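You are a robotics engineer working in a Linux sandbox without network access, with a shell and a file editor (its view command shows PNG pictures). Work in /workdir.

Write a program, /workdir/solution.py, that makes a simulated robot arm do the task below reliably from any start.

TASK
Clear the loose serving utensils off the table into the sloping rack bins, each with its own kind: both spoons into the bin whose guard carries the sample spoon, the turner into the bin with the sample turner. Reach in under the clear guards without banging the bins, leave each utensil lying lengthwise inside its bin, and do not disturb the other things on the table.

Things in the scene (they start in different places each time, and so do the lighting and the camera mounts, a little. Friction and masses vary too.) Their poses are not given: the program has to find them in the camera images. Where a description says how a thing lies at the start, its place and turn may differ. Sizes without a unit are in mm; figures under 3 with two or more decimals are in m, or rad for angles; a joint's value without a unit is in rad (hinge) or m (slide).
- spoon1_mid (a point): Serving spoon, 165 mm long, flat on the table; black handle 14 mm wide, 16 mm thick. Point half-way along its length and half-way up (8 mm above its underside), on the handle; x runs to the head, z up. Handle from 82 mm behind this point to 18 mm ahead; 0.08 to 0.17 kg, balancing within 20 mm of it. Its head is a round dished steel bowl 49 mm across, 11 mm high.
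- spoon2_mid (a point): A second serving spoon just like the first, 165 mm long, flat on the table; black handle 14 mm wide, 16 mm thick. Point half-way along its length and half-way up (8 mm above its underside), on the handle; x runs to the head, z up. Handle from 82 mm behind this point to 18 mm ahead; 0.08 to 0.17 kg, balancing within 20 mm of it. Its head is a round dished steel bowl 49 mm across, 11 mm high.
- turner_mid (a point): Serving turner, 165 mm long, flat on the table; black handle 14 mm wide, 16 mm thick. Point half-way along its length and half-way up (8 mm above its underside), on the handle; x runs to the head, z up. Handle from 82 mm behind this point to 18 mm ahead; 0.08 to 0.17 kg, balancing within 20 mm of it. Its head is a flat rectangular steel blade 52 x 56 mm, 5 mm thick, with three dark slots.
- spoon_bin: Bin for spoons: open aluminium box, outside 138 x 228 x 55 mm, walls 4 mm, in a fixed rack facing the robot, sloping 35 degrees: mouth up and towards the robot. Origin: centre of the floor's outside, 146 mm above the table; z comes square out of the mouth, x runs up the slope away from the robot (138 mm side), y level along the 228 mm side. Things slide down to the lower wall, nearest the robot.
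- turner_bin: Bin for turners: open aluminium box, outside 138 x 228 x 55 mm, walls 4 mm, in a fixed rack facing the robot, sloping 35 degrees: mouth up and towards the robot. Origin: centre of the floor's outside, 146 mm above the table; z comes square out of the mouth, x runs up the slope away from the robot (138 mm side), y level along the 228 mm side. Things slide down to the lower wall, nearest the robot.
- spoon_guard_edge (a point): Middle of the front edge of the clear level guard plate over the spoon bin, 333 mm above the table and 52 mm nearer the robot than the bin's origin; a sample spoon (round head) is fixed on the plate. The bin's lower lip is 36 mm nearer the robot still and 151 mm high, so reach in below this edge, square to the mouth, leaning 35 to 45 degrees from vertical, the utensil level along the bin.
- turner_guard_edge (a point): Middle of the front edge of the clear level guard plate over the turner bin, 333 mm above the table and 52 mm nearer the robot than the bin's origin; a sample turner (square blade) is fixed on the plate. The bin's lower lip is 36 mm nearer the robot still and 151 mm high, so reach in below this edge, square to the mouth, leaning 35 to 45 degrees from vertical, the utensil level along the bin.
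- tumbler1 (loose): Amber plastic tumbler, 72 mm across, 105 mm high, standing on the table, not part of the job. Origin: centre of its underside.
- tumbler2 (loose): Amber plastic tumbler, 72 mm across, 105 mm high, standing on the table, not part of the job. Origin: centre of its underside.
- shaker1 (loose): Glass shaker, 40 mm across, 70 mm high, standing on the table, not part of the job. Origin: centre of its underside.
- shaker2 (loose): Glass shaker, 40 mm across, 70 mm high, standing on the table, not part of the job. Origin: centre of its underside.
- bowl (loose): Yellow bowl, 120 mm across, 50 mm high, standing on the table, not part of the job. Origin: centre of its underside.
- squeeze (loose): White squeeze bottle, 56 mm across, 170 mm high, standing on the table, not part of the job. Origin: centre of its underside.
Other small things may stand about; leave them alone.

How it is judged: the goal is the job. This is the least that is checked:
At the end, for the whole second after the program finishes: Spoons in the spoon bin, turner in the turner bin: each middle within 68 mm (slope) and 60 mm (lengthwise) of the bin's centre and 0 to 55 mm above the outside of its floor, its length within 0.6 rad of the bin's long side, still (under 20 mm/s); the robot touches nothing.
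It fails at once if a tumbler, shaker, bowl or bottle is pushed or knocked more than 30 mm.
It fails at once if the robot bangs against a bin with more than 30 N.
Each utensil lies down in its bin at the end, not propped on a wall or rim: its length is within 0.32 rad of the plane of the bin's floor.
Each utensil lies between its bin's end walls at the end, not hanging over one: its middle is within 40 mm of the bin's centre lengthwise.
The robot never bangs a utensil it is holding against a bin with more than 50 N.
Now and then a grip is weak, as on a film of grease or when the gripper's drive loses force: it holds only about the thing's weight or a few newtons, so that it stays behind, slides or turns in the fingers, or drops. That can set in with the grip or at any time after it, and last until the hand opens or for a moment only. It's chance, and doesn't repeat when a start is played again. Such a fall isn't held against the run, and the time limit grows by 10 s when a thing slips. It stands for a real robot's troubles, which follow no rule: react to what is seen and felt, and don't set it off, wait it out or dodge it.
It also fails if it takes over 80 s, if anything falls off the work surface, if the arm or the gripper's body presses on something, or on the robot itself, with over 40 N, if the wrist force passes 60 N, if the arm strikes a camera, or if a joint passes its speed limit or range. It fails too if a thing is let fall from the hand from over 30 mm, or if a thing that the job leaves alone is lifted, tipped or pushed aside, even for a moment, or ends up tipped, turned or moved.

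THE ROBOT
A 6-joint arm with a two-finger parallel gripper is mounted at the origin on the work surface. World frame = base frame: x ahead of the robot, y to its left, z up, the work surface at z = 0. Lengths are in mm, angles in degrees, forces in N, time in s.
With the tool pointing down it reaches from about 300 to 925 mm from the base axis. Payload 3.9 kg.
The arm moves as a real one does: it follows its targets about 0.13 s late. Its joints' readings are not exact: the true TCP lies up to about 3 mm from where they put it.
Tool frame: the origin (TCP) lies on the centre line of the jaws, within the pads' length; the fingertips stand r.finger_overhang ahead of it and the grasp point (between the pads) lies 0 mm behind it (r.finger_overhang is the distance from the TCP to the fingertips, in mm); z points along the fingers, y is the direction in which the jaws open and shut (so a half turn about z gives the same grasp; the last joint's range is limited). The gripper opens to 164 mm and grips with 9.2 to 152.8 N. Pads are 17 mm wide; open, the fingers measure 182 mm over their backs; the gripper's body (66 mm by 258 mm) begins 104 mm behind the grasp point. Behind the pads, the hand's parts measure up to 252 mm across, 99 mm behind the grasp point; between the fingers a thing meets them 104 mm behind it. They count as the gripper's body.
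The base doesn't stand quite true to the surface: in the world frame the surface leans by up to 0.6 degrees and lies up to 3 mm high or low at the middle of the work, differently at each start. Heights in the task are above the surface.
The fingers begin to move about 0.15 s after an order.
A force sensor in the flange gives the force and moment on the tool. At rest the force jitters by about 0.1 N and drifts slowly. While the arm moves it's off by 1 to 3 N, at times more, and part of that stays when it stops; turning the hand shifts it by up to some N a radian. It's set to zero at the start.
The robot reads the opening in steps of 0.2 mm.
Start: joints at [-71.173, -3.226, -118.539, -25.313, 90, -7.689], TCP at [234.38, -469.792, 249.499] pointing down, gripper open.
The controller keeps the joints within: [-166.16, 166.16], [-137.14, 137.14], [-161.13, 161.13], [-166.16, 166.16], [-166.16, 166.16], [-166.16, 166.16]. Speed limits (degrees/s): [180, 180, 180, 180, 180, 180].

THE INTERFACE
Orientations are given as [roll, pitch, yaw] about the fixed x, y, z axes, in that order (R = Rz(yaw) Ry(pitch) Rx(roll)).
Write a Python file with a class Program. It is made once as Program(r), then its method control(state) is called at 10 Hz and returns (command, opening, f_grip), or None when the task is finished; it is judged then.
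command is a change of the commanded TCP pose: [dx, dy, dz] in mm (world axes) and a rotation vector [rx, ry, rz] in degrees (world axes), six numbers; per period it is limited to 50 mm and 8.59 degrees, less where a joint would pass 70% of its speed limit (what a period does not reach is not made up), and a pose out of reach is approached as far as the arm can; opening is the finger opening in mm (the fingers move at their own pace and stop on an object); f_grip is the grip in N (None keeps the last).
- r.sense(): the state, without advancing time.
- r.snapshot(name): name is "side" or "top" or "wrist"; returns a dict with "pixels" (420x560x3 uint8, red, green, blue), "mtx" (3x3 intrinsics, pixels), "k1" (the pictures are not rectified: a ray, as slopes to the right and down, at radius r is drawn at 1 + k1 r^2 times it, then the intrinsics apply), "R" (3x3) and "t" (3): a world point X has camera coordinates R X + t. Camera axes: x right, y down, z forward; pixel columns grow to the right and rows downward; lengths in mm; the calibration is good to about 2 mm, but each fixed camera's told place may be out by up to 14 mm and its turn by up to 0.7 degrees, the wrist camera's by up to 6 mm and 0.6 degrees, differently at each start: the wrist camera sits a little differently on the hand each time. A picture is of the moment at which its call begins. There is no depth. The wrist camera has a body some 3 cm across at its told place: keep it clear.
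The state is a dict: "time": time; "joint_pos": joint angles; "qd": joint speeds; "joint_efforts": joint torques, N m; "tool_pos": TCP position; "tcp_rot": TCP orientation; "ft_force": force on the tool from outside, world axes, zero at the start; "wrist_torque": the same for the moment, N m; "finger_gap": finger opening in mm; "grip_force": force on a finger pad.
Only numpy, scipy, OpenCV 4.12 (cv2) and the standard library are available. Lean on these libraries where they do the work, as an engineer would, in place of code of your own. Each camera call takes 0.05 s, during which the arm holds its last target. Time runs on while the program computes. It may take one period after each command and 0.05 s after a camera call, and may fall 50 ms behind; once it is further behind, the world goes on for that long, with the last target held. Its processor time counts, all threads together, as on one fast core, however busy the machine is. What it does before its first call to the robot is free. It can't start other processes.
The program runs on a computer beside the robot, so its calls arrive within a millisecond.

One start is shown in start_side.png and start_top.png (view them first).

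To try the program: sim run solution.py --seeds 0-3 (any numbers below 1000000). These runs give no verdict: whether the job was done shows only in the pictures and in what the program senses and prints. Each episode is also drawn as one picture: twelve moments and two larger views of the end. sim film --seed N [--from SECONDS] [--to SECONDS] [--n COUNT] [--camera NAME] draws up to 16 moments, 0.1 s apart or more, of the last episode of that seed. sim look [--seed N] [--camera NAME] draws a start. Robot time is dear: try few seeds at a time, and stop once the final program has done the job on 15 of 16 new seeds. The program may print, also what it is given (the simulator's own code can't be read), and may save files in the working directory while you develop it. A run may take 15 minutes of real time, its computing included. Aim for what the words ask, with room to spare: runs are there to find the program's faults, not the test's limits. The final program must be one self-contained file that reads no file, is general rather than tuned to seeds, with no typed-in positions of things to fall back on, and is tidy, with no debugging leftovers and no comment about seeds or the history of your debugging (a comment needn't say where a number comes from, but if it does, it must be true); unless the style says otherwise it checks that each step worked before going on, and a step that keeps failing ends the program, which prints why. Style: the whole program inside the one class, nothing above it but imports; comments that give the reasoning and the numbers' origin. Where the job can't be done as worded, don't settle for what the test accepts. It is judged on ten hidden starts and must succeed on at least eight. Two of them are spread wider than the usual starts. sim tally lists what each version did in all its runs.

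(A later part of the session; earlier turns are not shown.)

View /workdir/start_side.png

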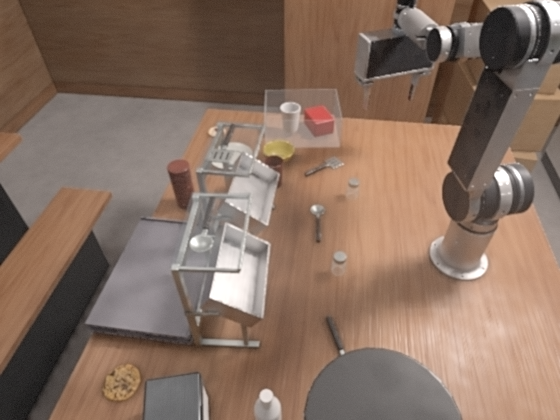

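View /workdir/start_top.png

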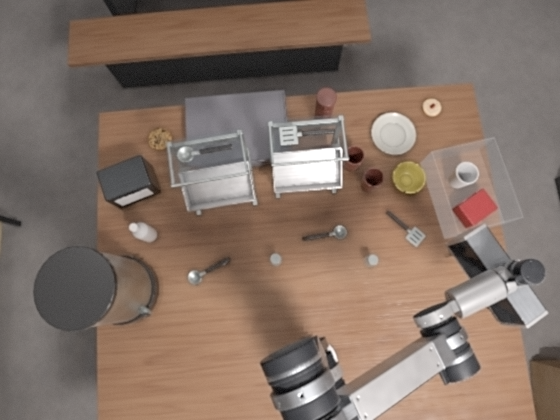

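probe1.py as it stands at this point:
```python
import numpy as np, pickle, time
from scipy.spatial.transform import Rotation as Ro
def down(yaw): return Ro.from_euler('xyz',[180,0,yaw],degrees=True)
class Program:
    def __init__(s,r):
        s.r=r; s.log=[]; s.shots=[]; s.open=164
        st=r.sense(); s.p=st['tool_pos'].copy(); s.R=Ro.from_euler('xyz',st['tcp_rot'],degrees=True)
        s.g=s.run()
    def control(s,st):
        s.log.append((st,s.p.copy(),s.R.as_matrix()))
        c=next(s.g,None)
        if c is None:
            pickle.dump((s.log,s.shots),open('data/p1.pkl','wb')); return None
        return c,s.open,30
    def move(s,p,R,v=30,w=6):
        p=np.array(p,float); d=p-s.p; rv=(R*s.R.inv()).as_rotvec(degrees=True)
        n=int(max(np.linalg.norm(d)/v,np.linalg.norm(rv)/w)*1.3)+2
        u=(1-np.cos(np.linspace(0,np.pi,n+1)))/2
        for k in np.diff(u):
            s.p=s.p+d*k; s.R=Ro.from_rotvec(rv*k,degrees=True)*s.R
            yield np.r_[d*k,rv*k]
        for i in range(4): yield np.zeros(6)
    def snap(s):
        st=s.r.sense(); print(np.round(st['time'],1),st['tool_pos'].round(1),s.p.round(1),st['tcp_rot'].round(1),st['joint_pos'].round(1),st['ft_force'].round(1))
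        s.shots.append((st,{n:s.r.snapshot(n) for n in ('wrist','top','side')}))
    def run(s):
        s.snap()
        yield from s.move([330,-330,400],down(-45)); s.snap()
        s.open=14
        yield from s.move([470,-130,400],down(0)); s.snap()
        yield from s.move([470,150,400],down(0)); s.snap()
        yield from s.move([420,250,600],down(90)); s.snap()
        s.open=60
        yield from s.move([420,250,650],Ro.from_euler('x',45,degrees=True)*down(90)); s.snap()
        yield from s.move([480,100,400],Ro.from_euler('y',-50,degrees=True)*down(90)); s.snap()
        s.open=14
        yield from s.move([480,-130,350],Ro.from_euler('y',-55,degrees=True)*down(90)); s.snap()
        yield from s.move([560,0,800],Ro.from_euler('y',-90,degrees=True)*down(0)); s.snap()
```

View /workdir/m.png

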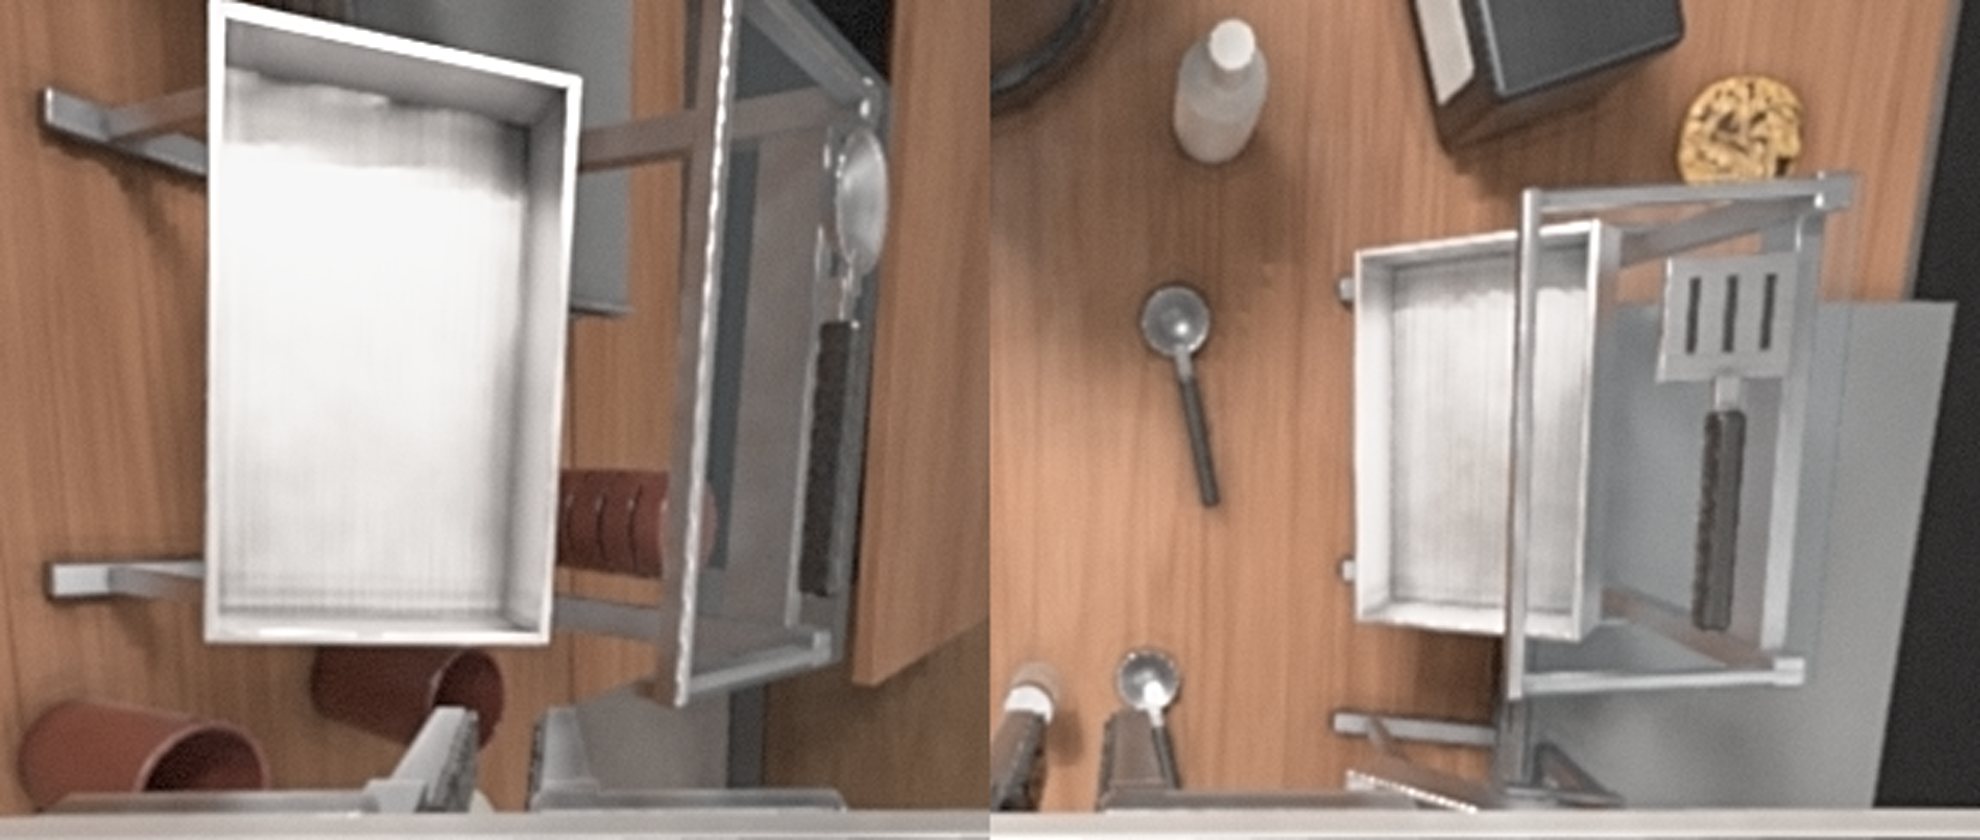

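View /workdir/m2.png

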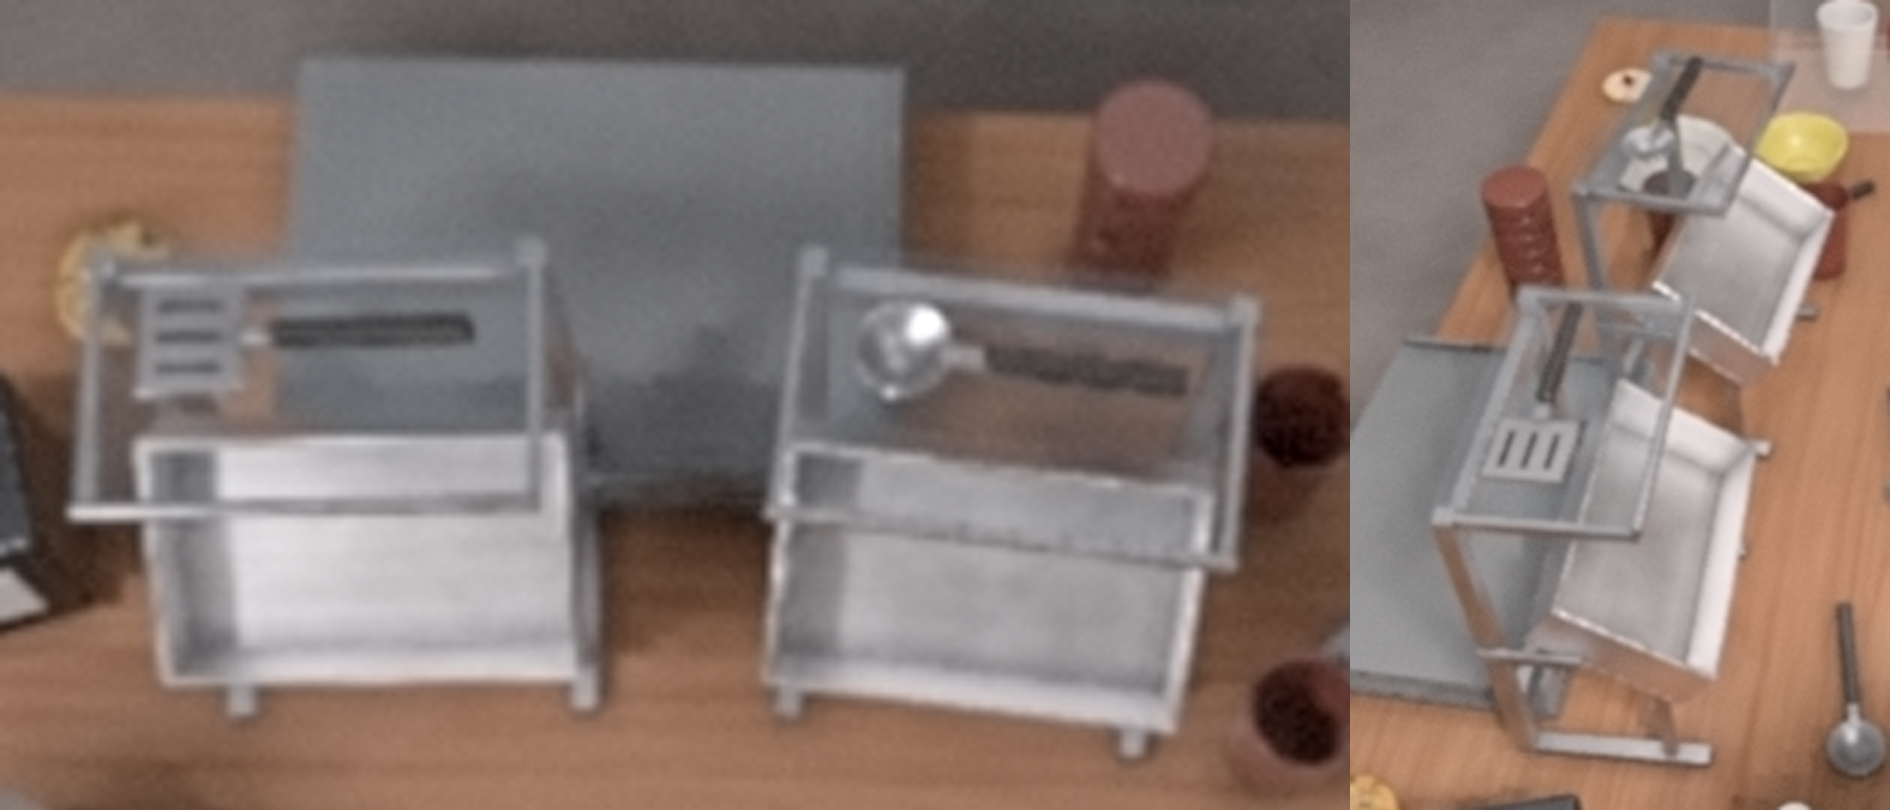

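```bash
cd /workdir; cat > lib.py <<'E'
import numpy as np,cv2,pickle
from scipy.spatial.transform import Rotation as Ro
from scipy.optimize import least_squares
def proj(c,X):
    p=np.asarray(X,float)@c['R'].T+c['t']; s=p[...,:2]/p[...,2:]; s=s*(1+c['k1']*(s**2).sum(-1,keepdims=True))
    return s*[c['mtx'][0,0],c['mtx'][1,1]]+c['mtx'][:2,2]
def ray(c,uv):
    d=(np.asarray(uv,float)-c['mtx'][:2,2])/[c['mtx'][0,0],c['mtx'][1,1]]; s=d.copy()
    for _ in range(6): s=d/(1+c['k1']*(s**2).sum(-1,keepdims=True))
    return -c['R'].T@c['t'],np.concatenate([s,np.ones_like(s[...,:1])],-1)@c['R']
def plane(c,uv,z):
    o,d=ray(c,uv); return o+d*((z-o[2])/d[...,2:])
def ortho(c,z,x0,x1,y0,y1,res):
    X,Y=np.meshgrid(np.arange(x1,x0,-res),np.arange(y1,y0,-res),indexing='ij')
    uv=proj(c,np.dstack([X,Y,np.full(X.shape,z)])).astype(np.float32)
    return cv2.remap(c['pixels'],uv[...,0],uv[...,1],cv2.INTER_CUBIC)
E
cat > t1.py <<'E'
from lib import *
log,sh=pickle.load(open('data/p1.pkl','rb'))
Rb=Ro.from_euler('y',-35,degrees=True).as_matrix()
rim=np.array([[-69,114,55],[69,114,55],[69,-114,55],[-69,-114,55]])@Rb.T+[0,0,146]
def W(p,L): return L@Ro.from_euler('z',p[2]).as_matrix().T+[p[0],p[1],p[3]]
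def L(p,X): return (X-[p[0],p[1],p[3]])@Ro.from_euler('z',p[2]).as_matrix()
c=sh[7][1]['wrist']; f=lambda a:(np.array(a,float)+.5)/3-.5+[90,0]
uv=f([[208,0],[582,76],[549,643],[205,640]])
s=least_squares(lambda p:(proj(c,W(p,rim))-uv).ravel(),[650,-100,0,0]);p=s.x;print(p,s.fun.round(1))
for n,a,z in [('foot',[[45,92],[48,563],[52,590]],12),('bar',[[655,695],[675,703],[690,700]],333),('back',[[830,635],[865,85]],333),('sample',[[820,595],[838,322],[862,130]],350)]:
    print(n,L(p,plane(c,f(a),z+p[3])).round(1))
c=sh[4][1]['wrist']; f=lambda a:(np.array(a,float)+.5-[990,0])/3-.5+[230,0]
uv=f([[1355,252],[1600,219],[1579,640],[1356,621]])
s=least_squares(lambda p:(proj(c,W(p,rim))-uv).ravel(),[650,200,0,0]);p=s.x;print(p,s.fun.round(1))
for n,a,z in [('foot',[[1339,290],[1341,570]],12),('bar',[[1525,188],[1540,188],[1507,697],[1522,697],[1522,675]],335),('back',[[1803,682],[1803,658],[1850,172],[1790,450],[1768,450]],335),('sample',[[1713,630],[1725,410],[1727,380],[1730,258],[1668,262],[1795,256]],345)]:
    print(n,L(p,plane(c,f(a),z+p[3])).round(1))
o=[]
for k,n in((0,'top'),(0,'side'),(4,'wrist')):
  o.append(np.hstack([ortho(sh[k][1][n],z,450,850,-300,400,1.2) for z in (0,151,335)]))
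cv2.imwrite('m.png',np.vstack(o)[...,::-1])
E
python3 t1.py
```

View /workdir/m.png

```text
[ 6.47808611e+02 -4.06136087e+01 -9.86850096e-02  5.60002503e+00] [ 0.6 -0.4 -0.8 -0.   0.   0.   0.   0.4]
foot [[ -72.   110.1   12. ]
 [ -73.5  -96.6   12. ]
 [ -71.7 -109.2   12. ]]
bar [[ -57.3 -109.7  333. ]
 [ -44.5 -113.9  333. ]
 [ -34.8 -114.2  333. ]]
back [[  81.6 -102.1  333. ]
 [  66.2  107.3  333. ]]
sample [[ 25.  -81.  350. ]
 [ 19.4  13.2 350. ]
 [ 25.2  76.8 350. ]]
[6.55171520e+02 3.03181876e+02 4.34979541e-02 4.70158591e+00] [ 0.1 -0.2 -0.2  0.1  0.2  0.1 -0.1 -0.1]
foot [[ -73.5  105.3   12. ]
 [ -72.9 -103.2   12. ]]
bar [[ -50.2  113.3  335. ]
 [ -43.8  113.   335. ]
 [ -51.  -114.7  335. ]
 [ -43.9 -115.   335. ]
 [ -44.2 -104.1  335. ]]
back [[  88.2 -113.2  335. ]
 [  87.1 -101.4  335. ]
 [  87.4  112.7  335. ]
 [  72.8   -3.8  335. ]
 [  63.    -3.3  335. ]]
sample [[ 38.9 -83.6 345. ]
 [ 37.1  15.7 345. ]
 [ 37.   28.5 345. ]
 [ 34.3  79.3 345. ]
 [  8.2  79.  345. ]
 [ 61.6  78.7 345. ]]
```

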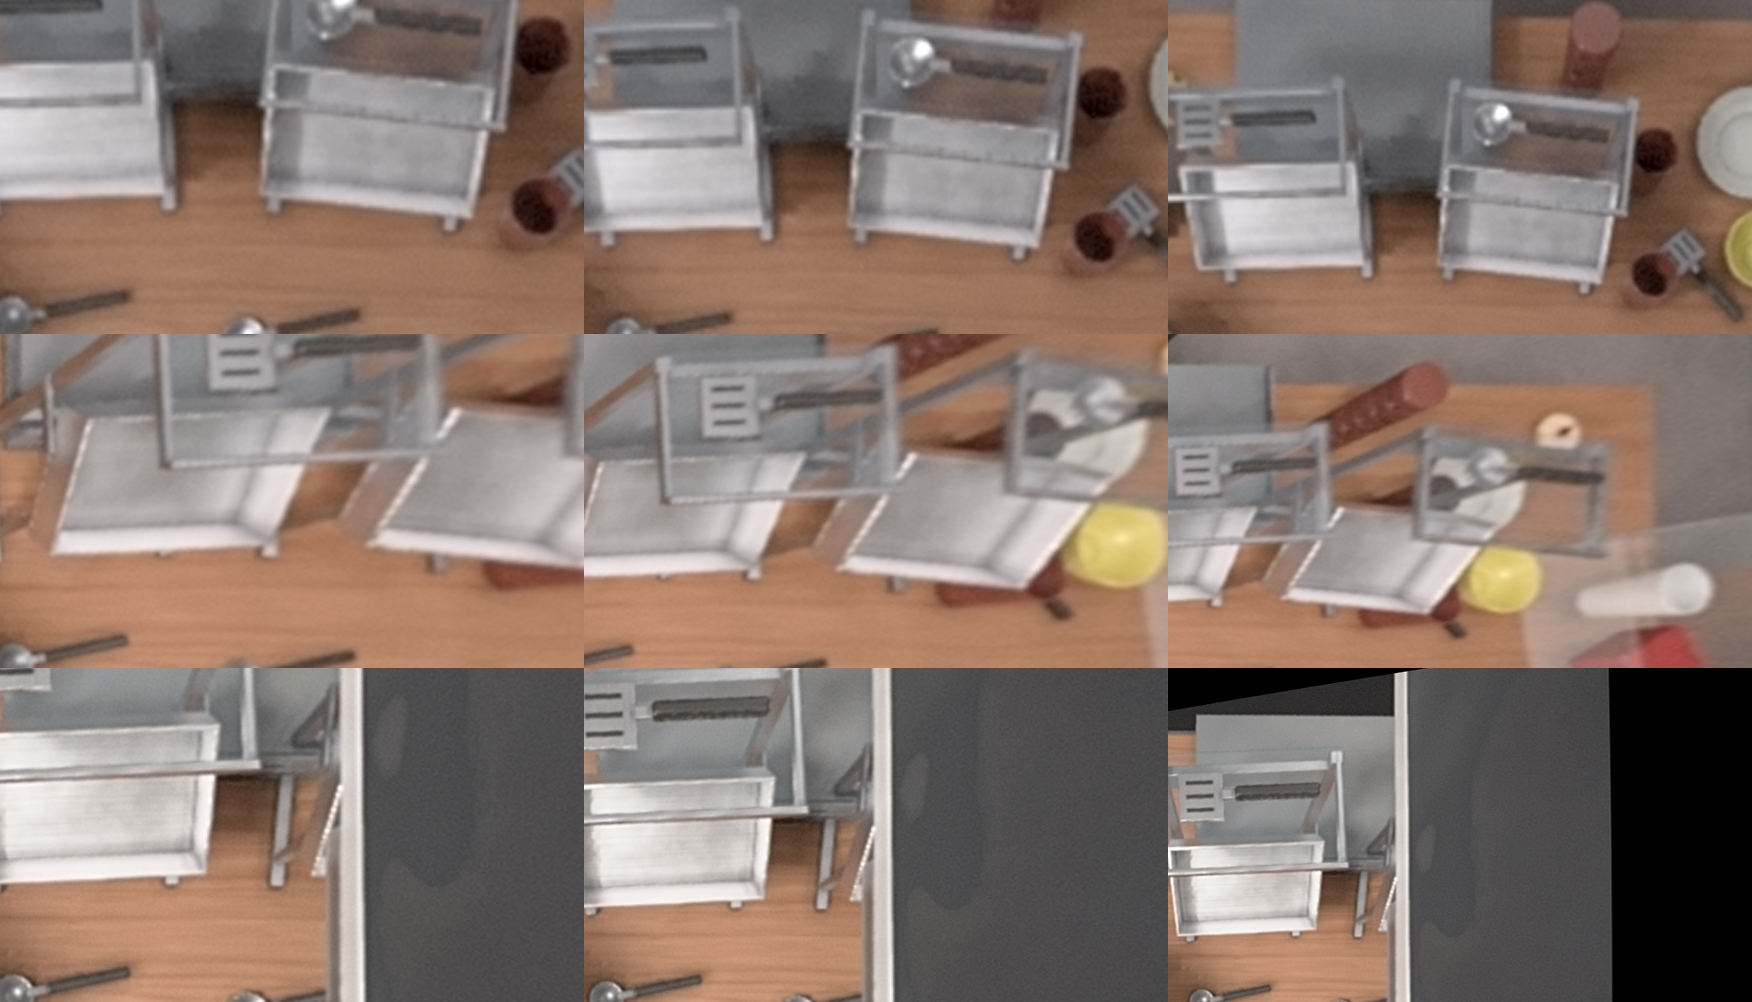

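```bash
cd /workdir; cat > probe2.py <<'E'
import numpy as np, pickle, time, hashlib
from scipy.spatial.transform import Rotation as Ro
from probe_base import *
E
python3 - <<'E'
s=open('/workdir/probe1.py').read()
s=s[:s.index('    def run')].replace("open('data/p1.pkl','wb')","open('data/s_%d.pkl'%time.time_ns(),'wb')").replace("; print(np.round(st['time'],1),st['tool_pos'].round(1),s.p.round(1),st['tcp_rot'].round(1),st['joint_pos'].round(1),st['ft_force'].round(1))","").replace("v=30,w=6","v=40,w=6.5").replace("range(4): yield","range(3): yield")
s+='''    def run(s):
        s.snap()
        for p,yaw,lean in [((380,-290,400),-30,0),((470,-80,450),0,22),((400,50,400),0,0),((470,240,450),0,22),((380,270,400),40,0)]:
            yield from s.move(p,Ro.from_euler('y',-lean,degrees=True)*down(yaw)); s.snap()
'''
open('/workdir/probe2.py','w').write(s)
E
for s in 0 1 5 7 10 15 18 23; do sim run probe2.py --seeds $s | head -2; mv data/s_*.pkl data/sv$s.pkl; done
python3 -c "
import pickle,cv2,numpy as np
rows=[];t=[]
for s in (0,1,5,7,10,15,18,23):
    log,sh=pickle.load(open(f'data/sv{s}.pkl','rb'))
    rows.append(np.hstack([x[1]['wrist']['pixels'][:280,:,::-1] for x in sh[1:]]))
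    a=sh[0][1]['wrist']['pixels'][220:290,:,::-1]; t.append(cv2.resize(np.hstack([a[:,80:170],a[:,350:440]]),None,fx=4.5,fy=4.5,interpolation=cv2.INTER_CUBIC))
cv2.imwrite('m.png',cv2.resize(np.vstack(rows),None,fx=.7,fy=.7,interpolation=cv2.INTER_AREA)); cv2.imwrite('m2.png',np.hstack([np.vstack(t[:4]),np.vstack(t[4:])]))"
```

View /workdir/m.png

View /workdir/m2.png

```text
seed 0: ran (8.2 s)
  peaks (forces smoothed over 0.04 s; joint_speed as a share of its limit): {'wrist_N': 2.72, 'joint_speed': 0.33}
seed 1: ran (8.2 s)
  peaks (forces smoothed over 0.04 s; joint_speed as a share of its limit): {'wrist_N': 2.75, 'joint_speed': 0.33}
seed 5: ran (8.2 s)
  peaks (forces smoothed over 0.04 s; joint_speed as a share of its limit): {'wrist_N': 2.75, 'joint_speed': 0.33}
seed 7: ran (8.2 s)
  peaks (forces smoothed over 0.04 s; joint_speed as a share of its limit): {'wrist_N': 2.72, 'joint_speed': 0.33}
seed 10: ran (8.2 s)
  peaks (forces smoothed over 0.04 s; joint_speed as a share of its limit): {'wrist_N': 2.76, 'joint_speed': 0.33}
seed 15: ran (8.2 s)
  peaks (forces smoothed over 0.04 s; joint_speed as a share of its limit): {'wrist_N': 2.72, 'joint_speed': 0.33}
seed 18: ran (8.2 s)
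  peaks (forces smoothed over 0.04 s; joint_speed as a share of its limit): {'wrist_N': 2.74, 'joint_speed': 0.33}
seed 23: ran (8.2 s)
  peaks (forces smoothed over 0.04 s; joint_speed as a share of its limit): {'wrist_N': 2.73, 'joint_speed': 0.33}
```

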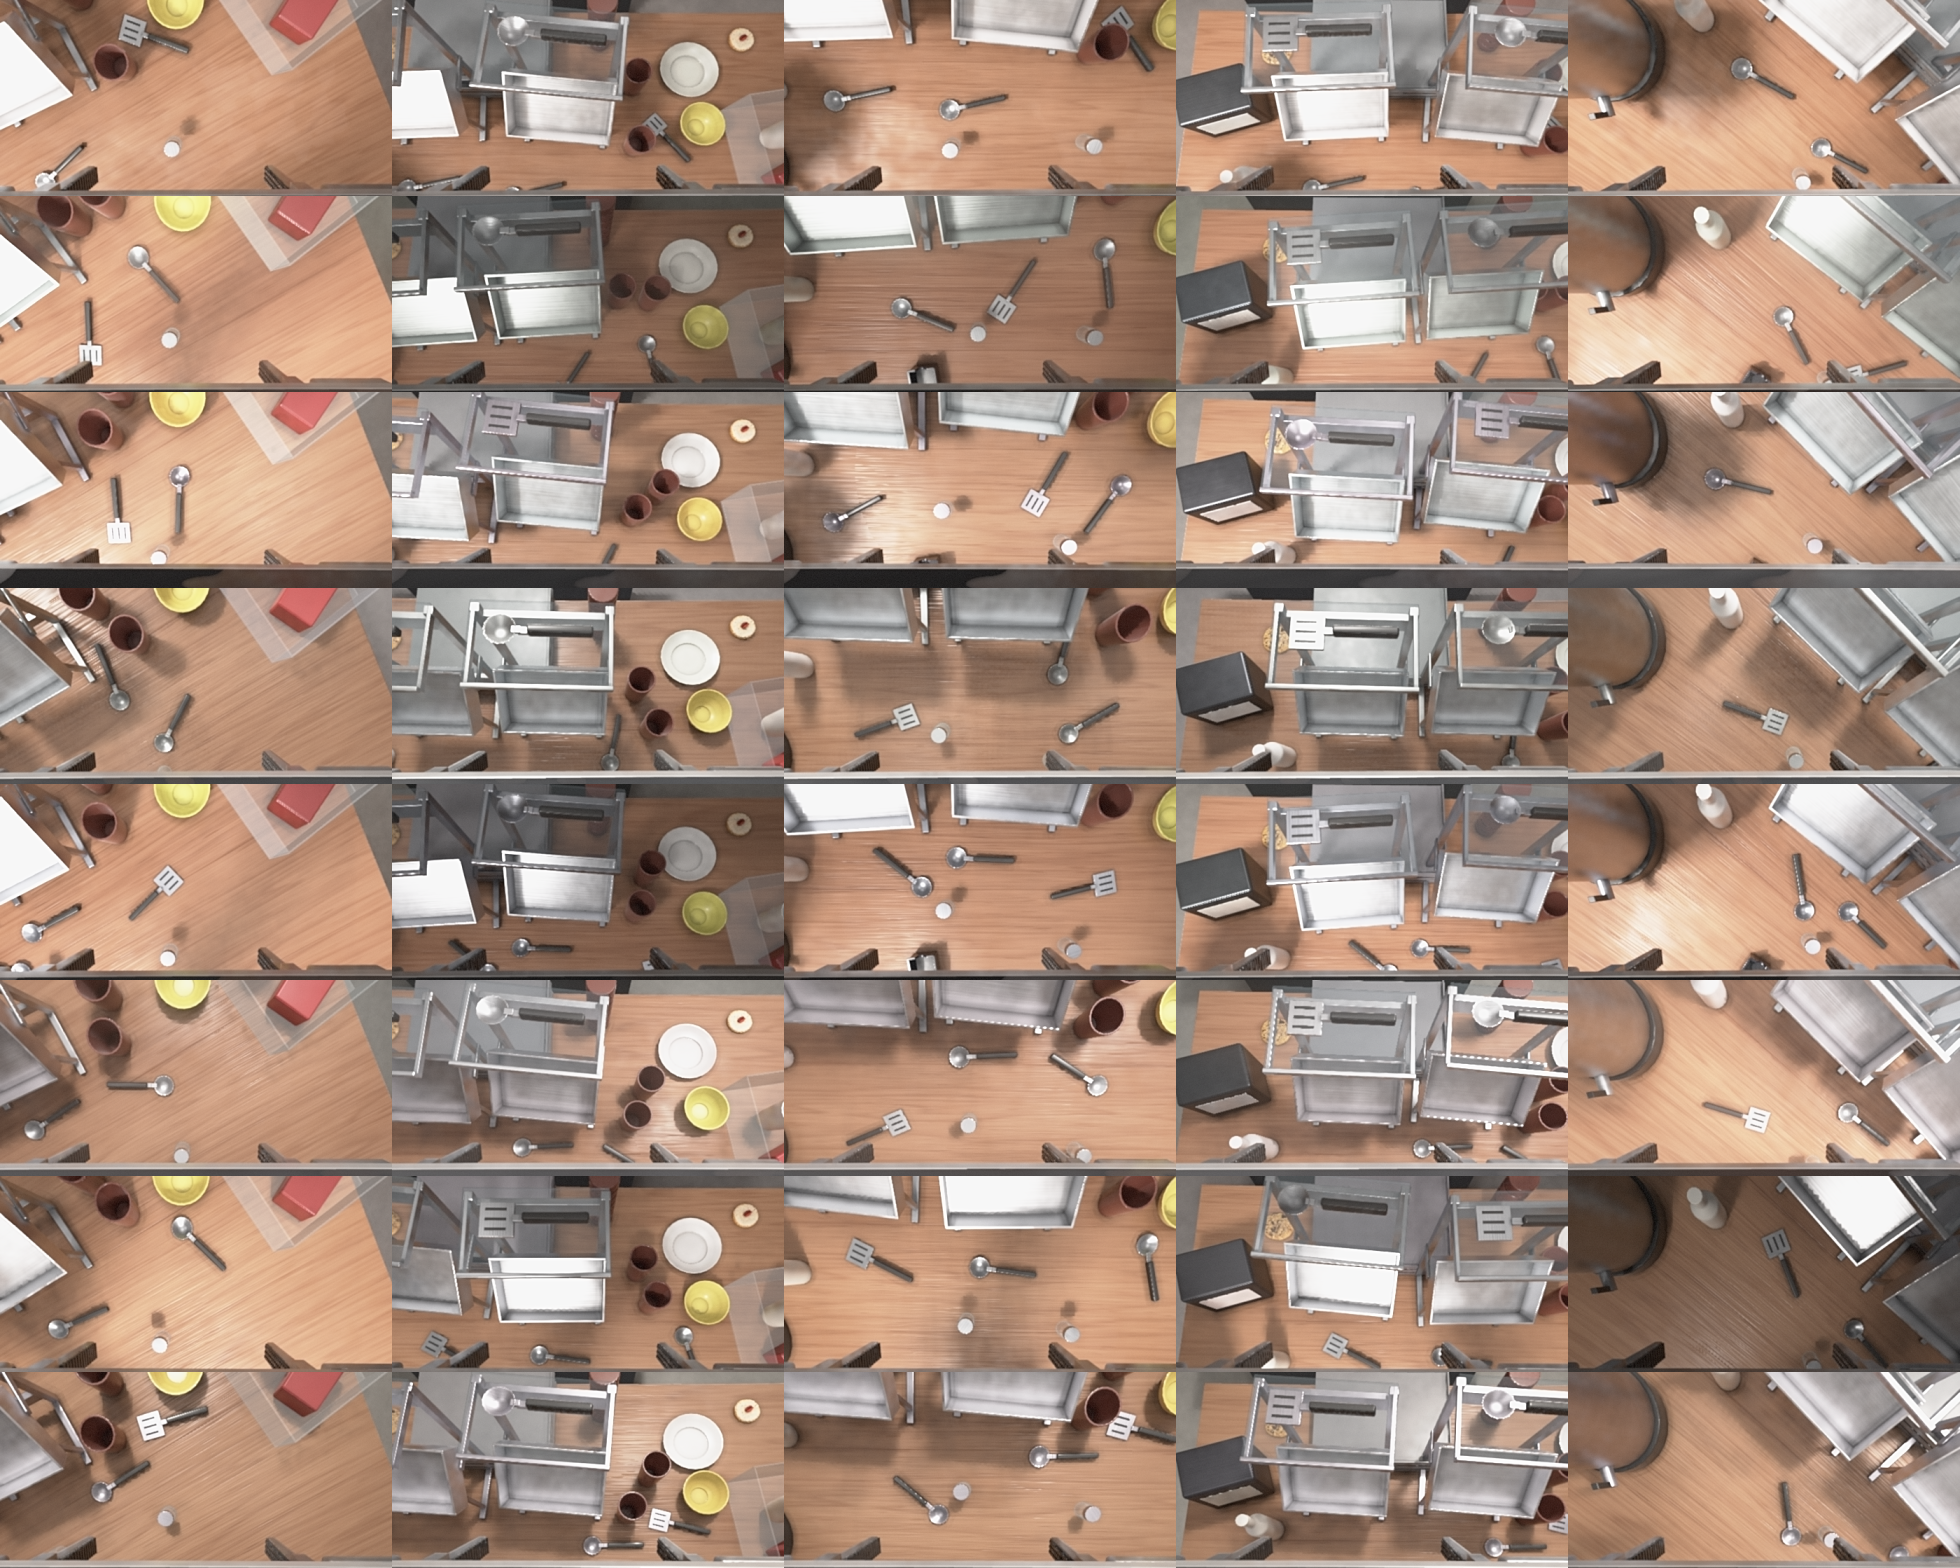

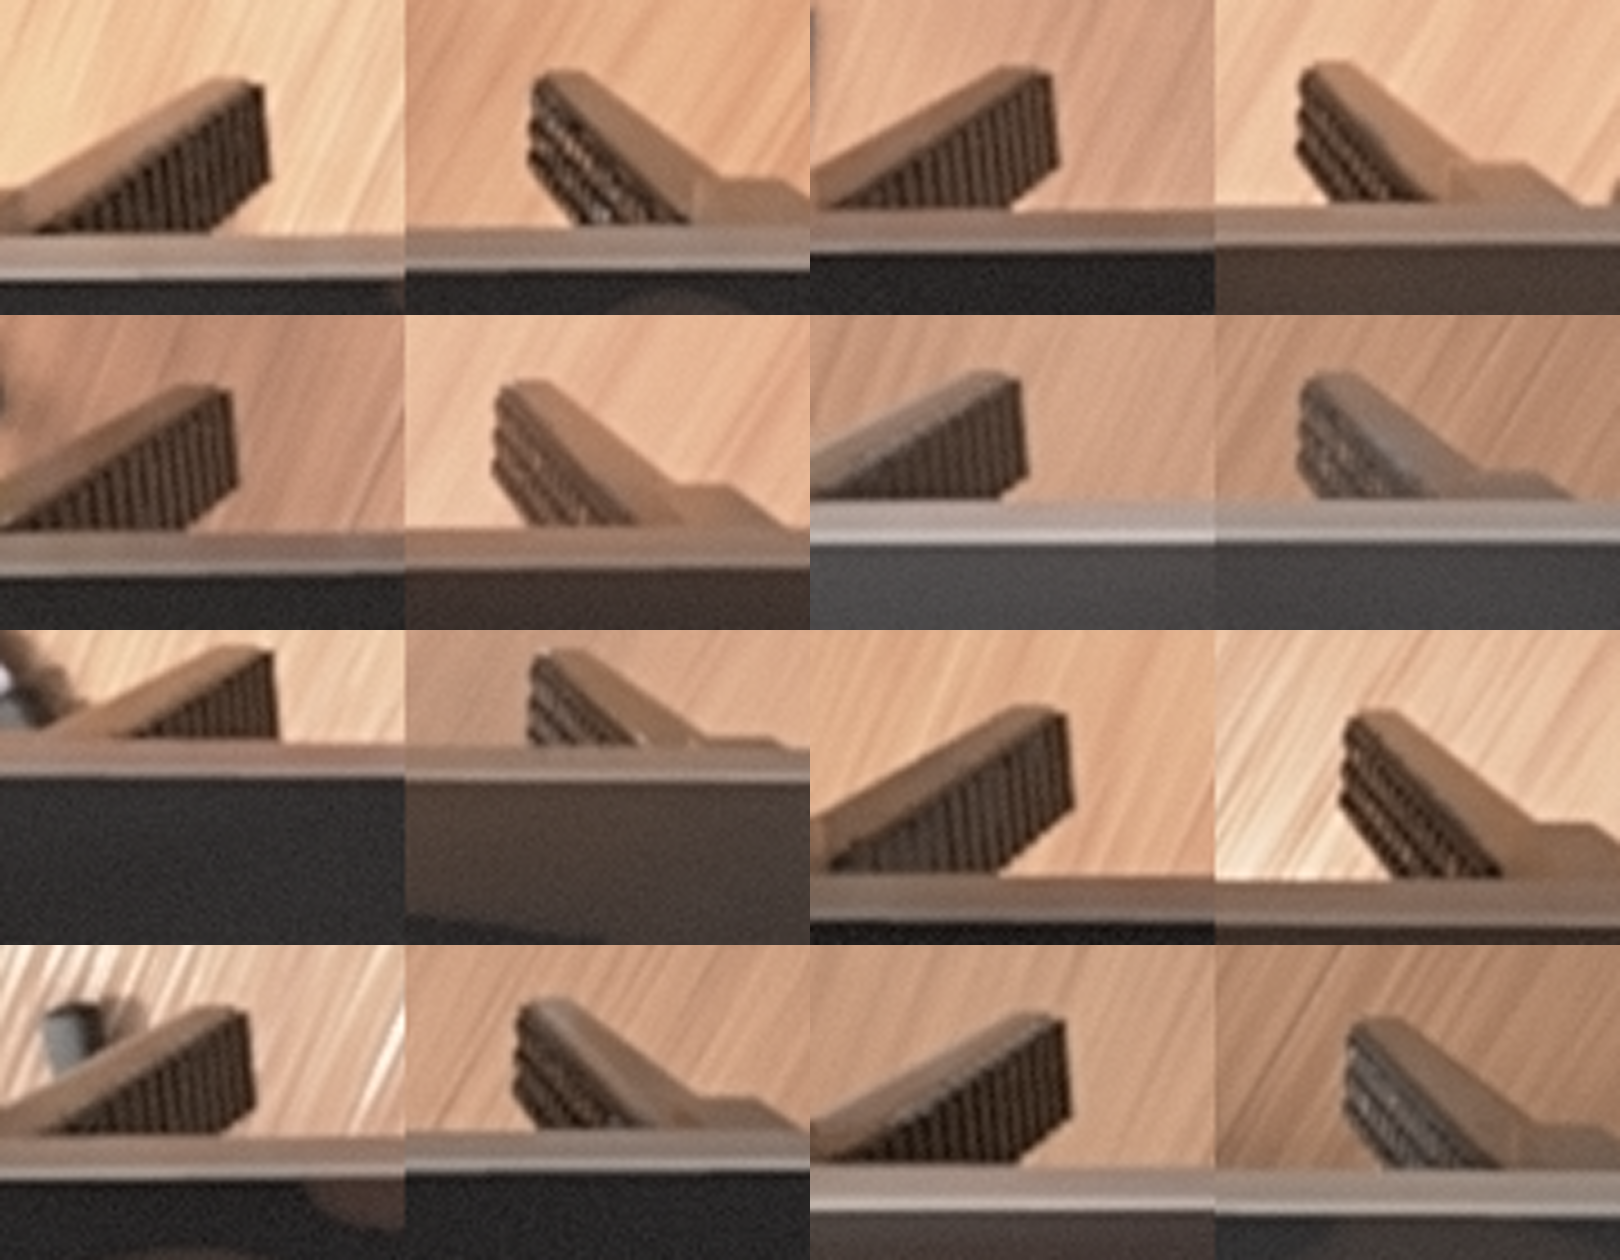

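```bash
cd /workdir; cat > t2.py <<'E'
from lib import *
rows=[]
for s in (0,1,7,18):
    log,sh=pickle.load(open(f'data/sv{s}.pkl','rb'))
    A=[];B=[]
    for c in [sh[0][1]['top'],sh[1][1]['wrist'],sh[2][1]['wrist'],sh[5][1]['wrist']]:
        im=cv2.GaussianBlur(c['pixels'].astype(np.float32),(0,0),.8)+4
        if len(A)==0: im=im[70:350]
        else: im=im[:280]
        L=np.log(im); ch=np.dstack([L[...,0]-L[...,2],L[...,1]-(L[...,0]+L[...,2])/2])
        m=ch[...,0]>.25; w=np.median(ch[m],0); print(s,w.round(3))
        A.append(np.clip(ch[...,0]/w[0]*160,0,255)); B.append(np.clip((ch[...,1]-w[1]*ch[...,0]/w[0])*700+128,0,255))
    rows+= [np.hstack(A),np.hstack(B)]
cv2.imwrite('m.png',cv2.resize(np.vstack(rows).astype(np.uint8),None,fx=.85,fy=.85,interpolation=cv2.INTER_AREA))
for s in (0,1,5,7,10,15,18,23):
    log,sh=pickle.load(open(f'data/sv{s}.pkl','rb'));st,d=sh[0]
    c=d['wrist'];R=Ro.from_euler('xyz',st['tcp_rot'],degrees=True).as_matrix()
    print((R.T@(-c['R'].T@c['t']-st['tool_pos'])).round(1),Ro.from_matrix(R.T@c['R'].T).as_euler('xyz',degrees=True).round(2),c['mtx'][[0,0,1],[0,2,2]].round(1),round(c['k1'],3), (-d['top']['R'].T@d['top']['t']).round(),d['top']['mtx'][[0,0,1],[0,2,2]].round(1),round(d['top']['k1'],3))
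E
python3 t2.py
```

View /workdir/m.png

```text
0 [ 0.492 -0.037]
0 [ 0.51  -0.031]
0 [ 0.522 -0.032]
0 [ 0.47  -0.028]
1 [ 0.478 -0.047]
1 [ 0.47  -0.034]
1 [ 0.479 -0.039]
1 [ 0.426 -0.033]
7 [ 0.41  -0.045]
7 [ 0.434 -0.028]
7 [ 0.43  -0.029]
7 [ 0.417 -0.027]
18 [ 0.452 -0.032]
18 [ 0.464 -0.018]
18 [ 0.492 -0.027]
18 [ 0.457 -0.027]
[  74.2   18.9 -222. ] [-1.211e+01 -4.000e-02  8.998e+01] [347.9 283.3 208.7] 0.02 [ 243.   38. 1474.] [410.4 287.6 207.4] -0.05
[  74.2   18.9 -222.1] [-1.211e+01 -3.000e-02  8.998e+01] [347.9 283.3 208.7] 0.02 [ 244.   71. 1449.] [410.4 287.6 207.4] -0.05
[  74.2   18.9 -222.1] [-1.211e+01 -3.000e-02  8.998e+01] [347.9 283.3 208.7] 0.02 [ 240.   34. 1476.] [410.4 287.6 207.4] -0.05
[  74.2   18.9 -222.1] [-1.211e+01 -3.000e-02  8.998e+01] [347.9 283.3 208.7] 0.02 [ 208.   33. 1457.] [410.4 287.6 207.4] -0.05
[  74.2   18.9 -222.1] [-1.211e+01 -3.000e-02  8.998e+01] [347.9 283.3 208.7] 0.02 [ 243.   30. 1472.] [410.4 287.6 207.4] -0.05
[  74.2   18.8 -222.1] [-1.211e+01 -4.000e-02  8.998e+01] [347.9 283.3 208.7] 0.02 [ 268.   23. 1477.] [410.4 287.6 207.4] -0.05
[  74.2   18.9 -222.1] [-1.211e+01 -4.000e-02  8.998e+01] [347.9 283.3 208.7] 0.02 [ 257.   50. 1461.] [410.4 287.6 207.4] -0.05
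[  74.2   18.9 -222.1] [-1.211e+01 -3.000e-02  8.998e+01] [347.9 283.3 208.7] 0.02 [ 237.   33. 1455.] [410.4 287.6 207.4] -0.05
```

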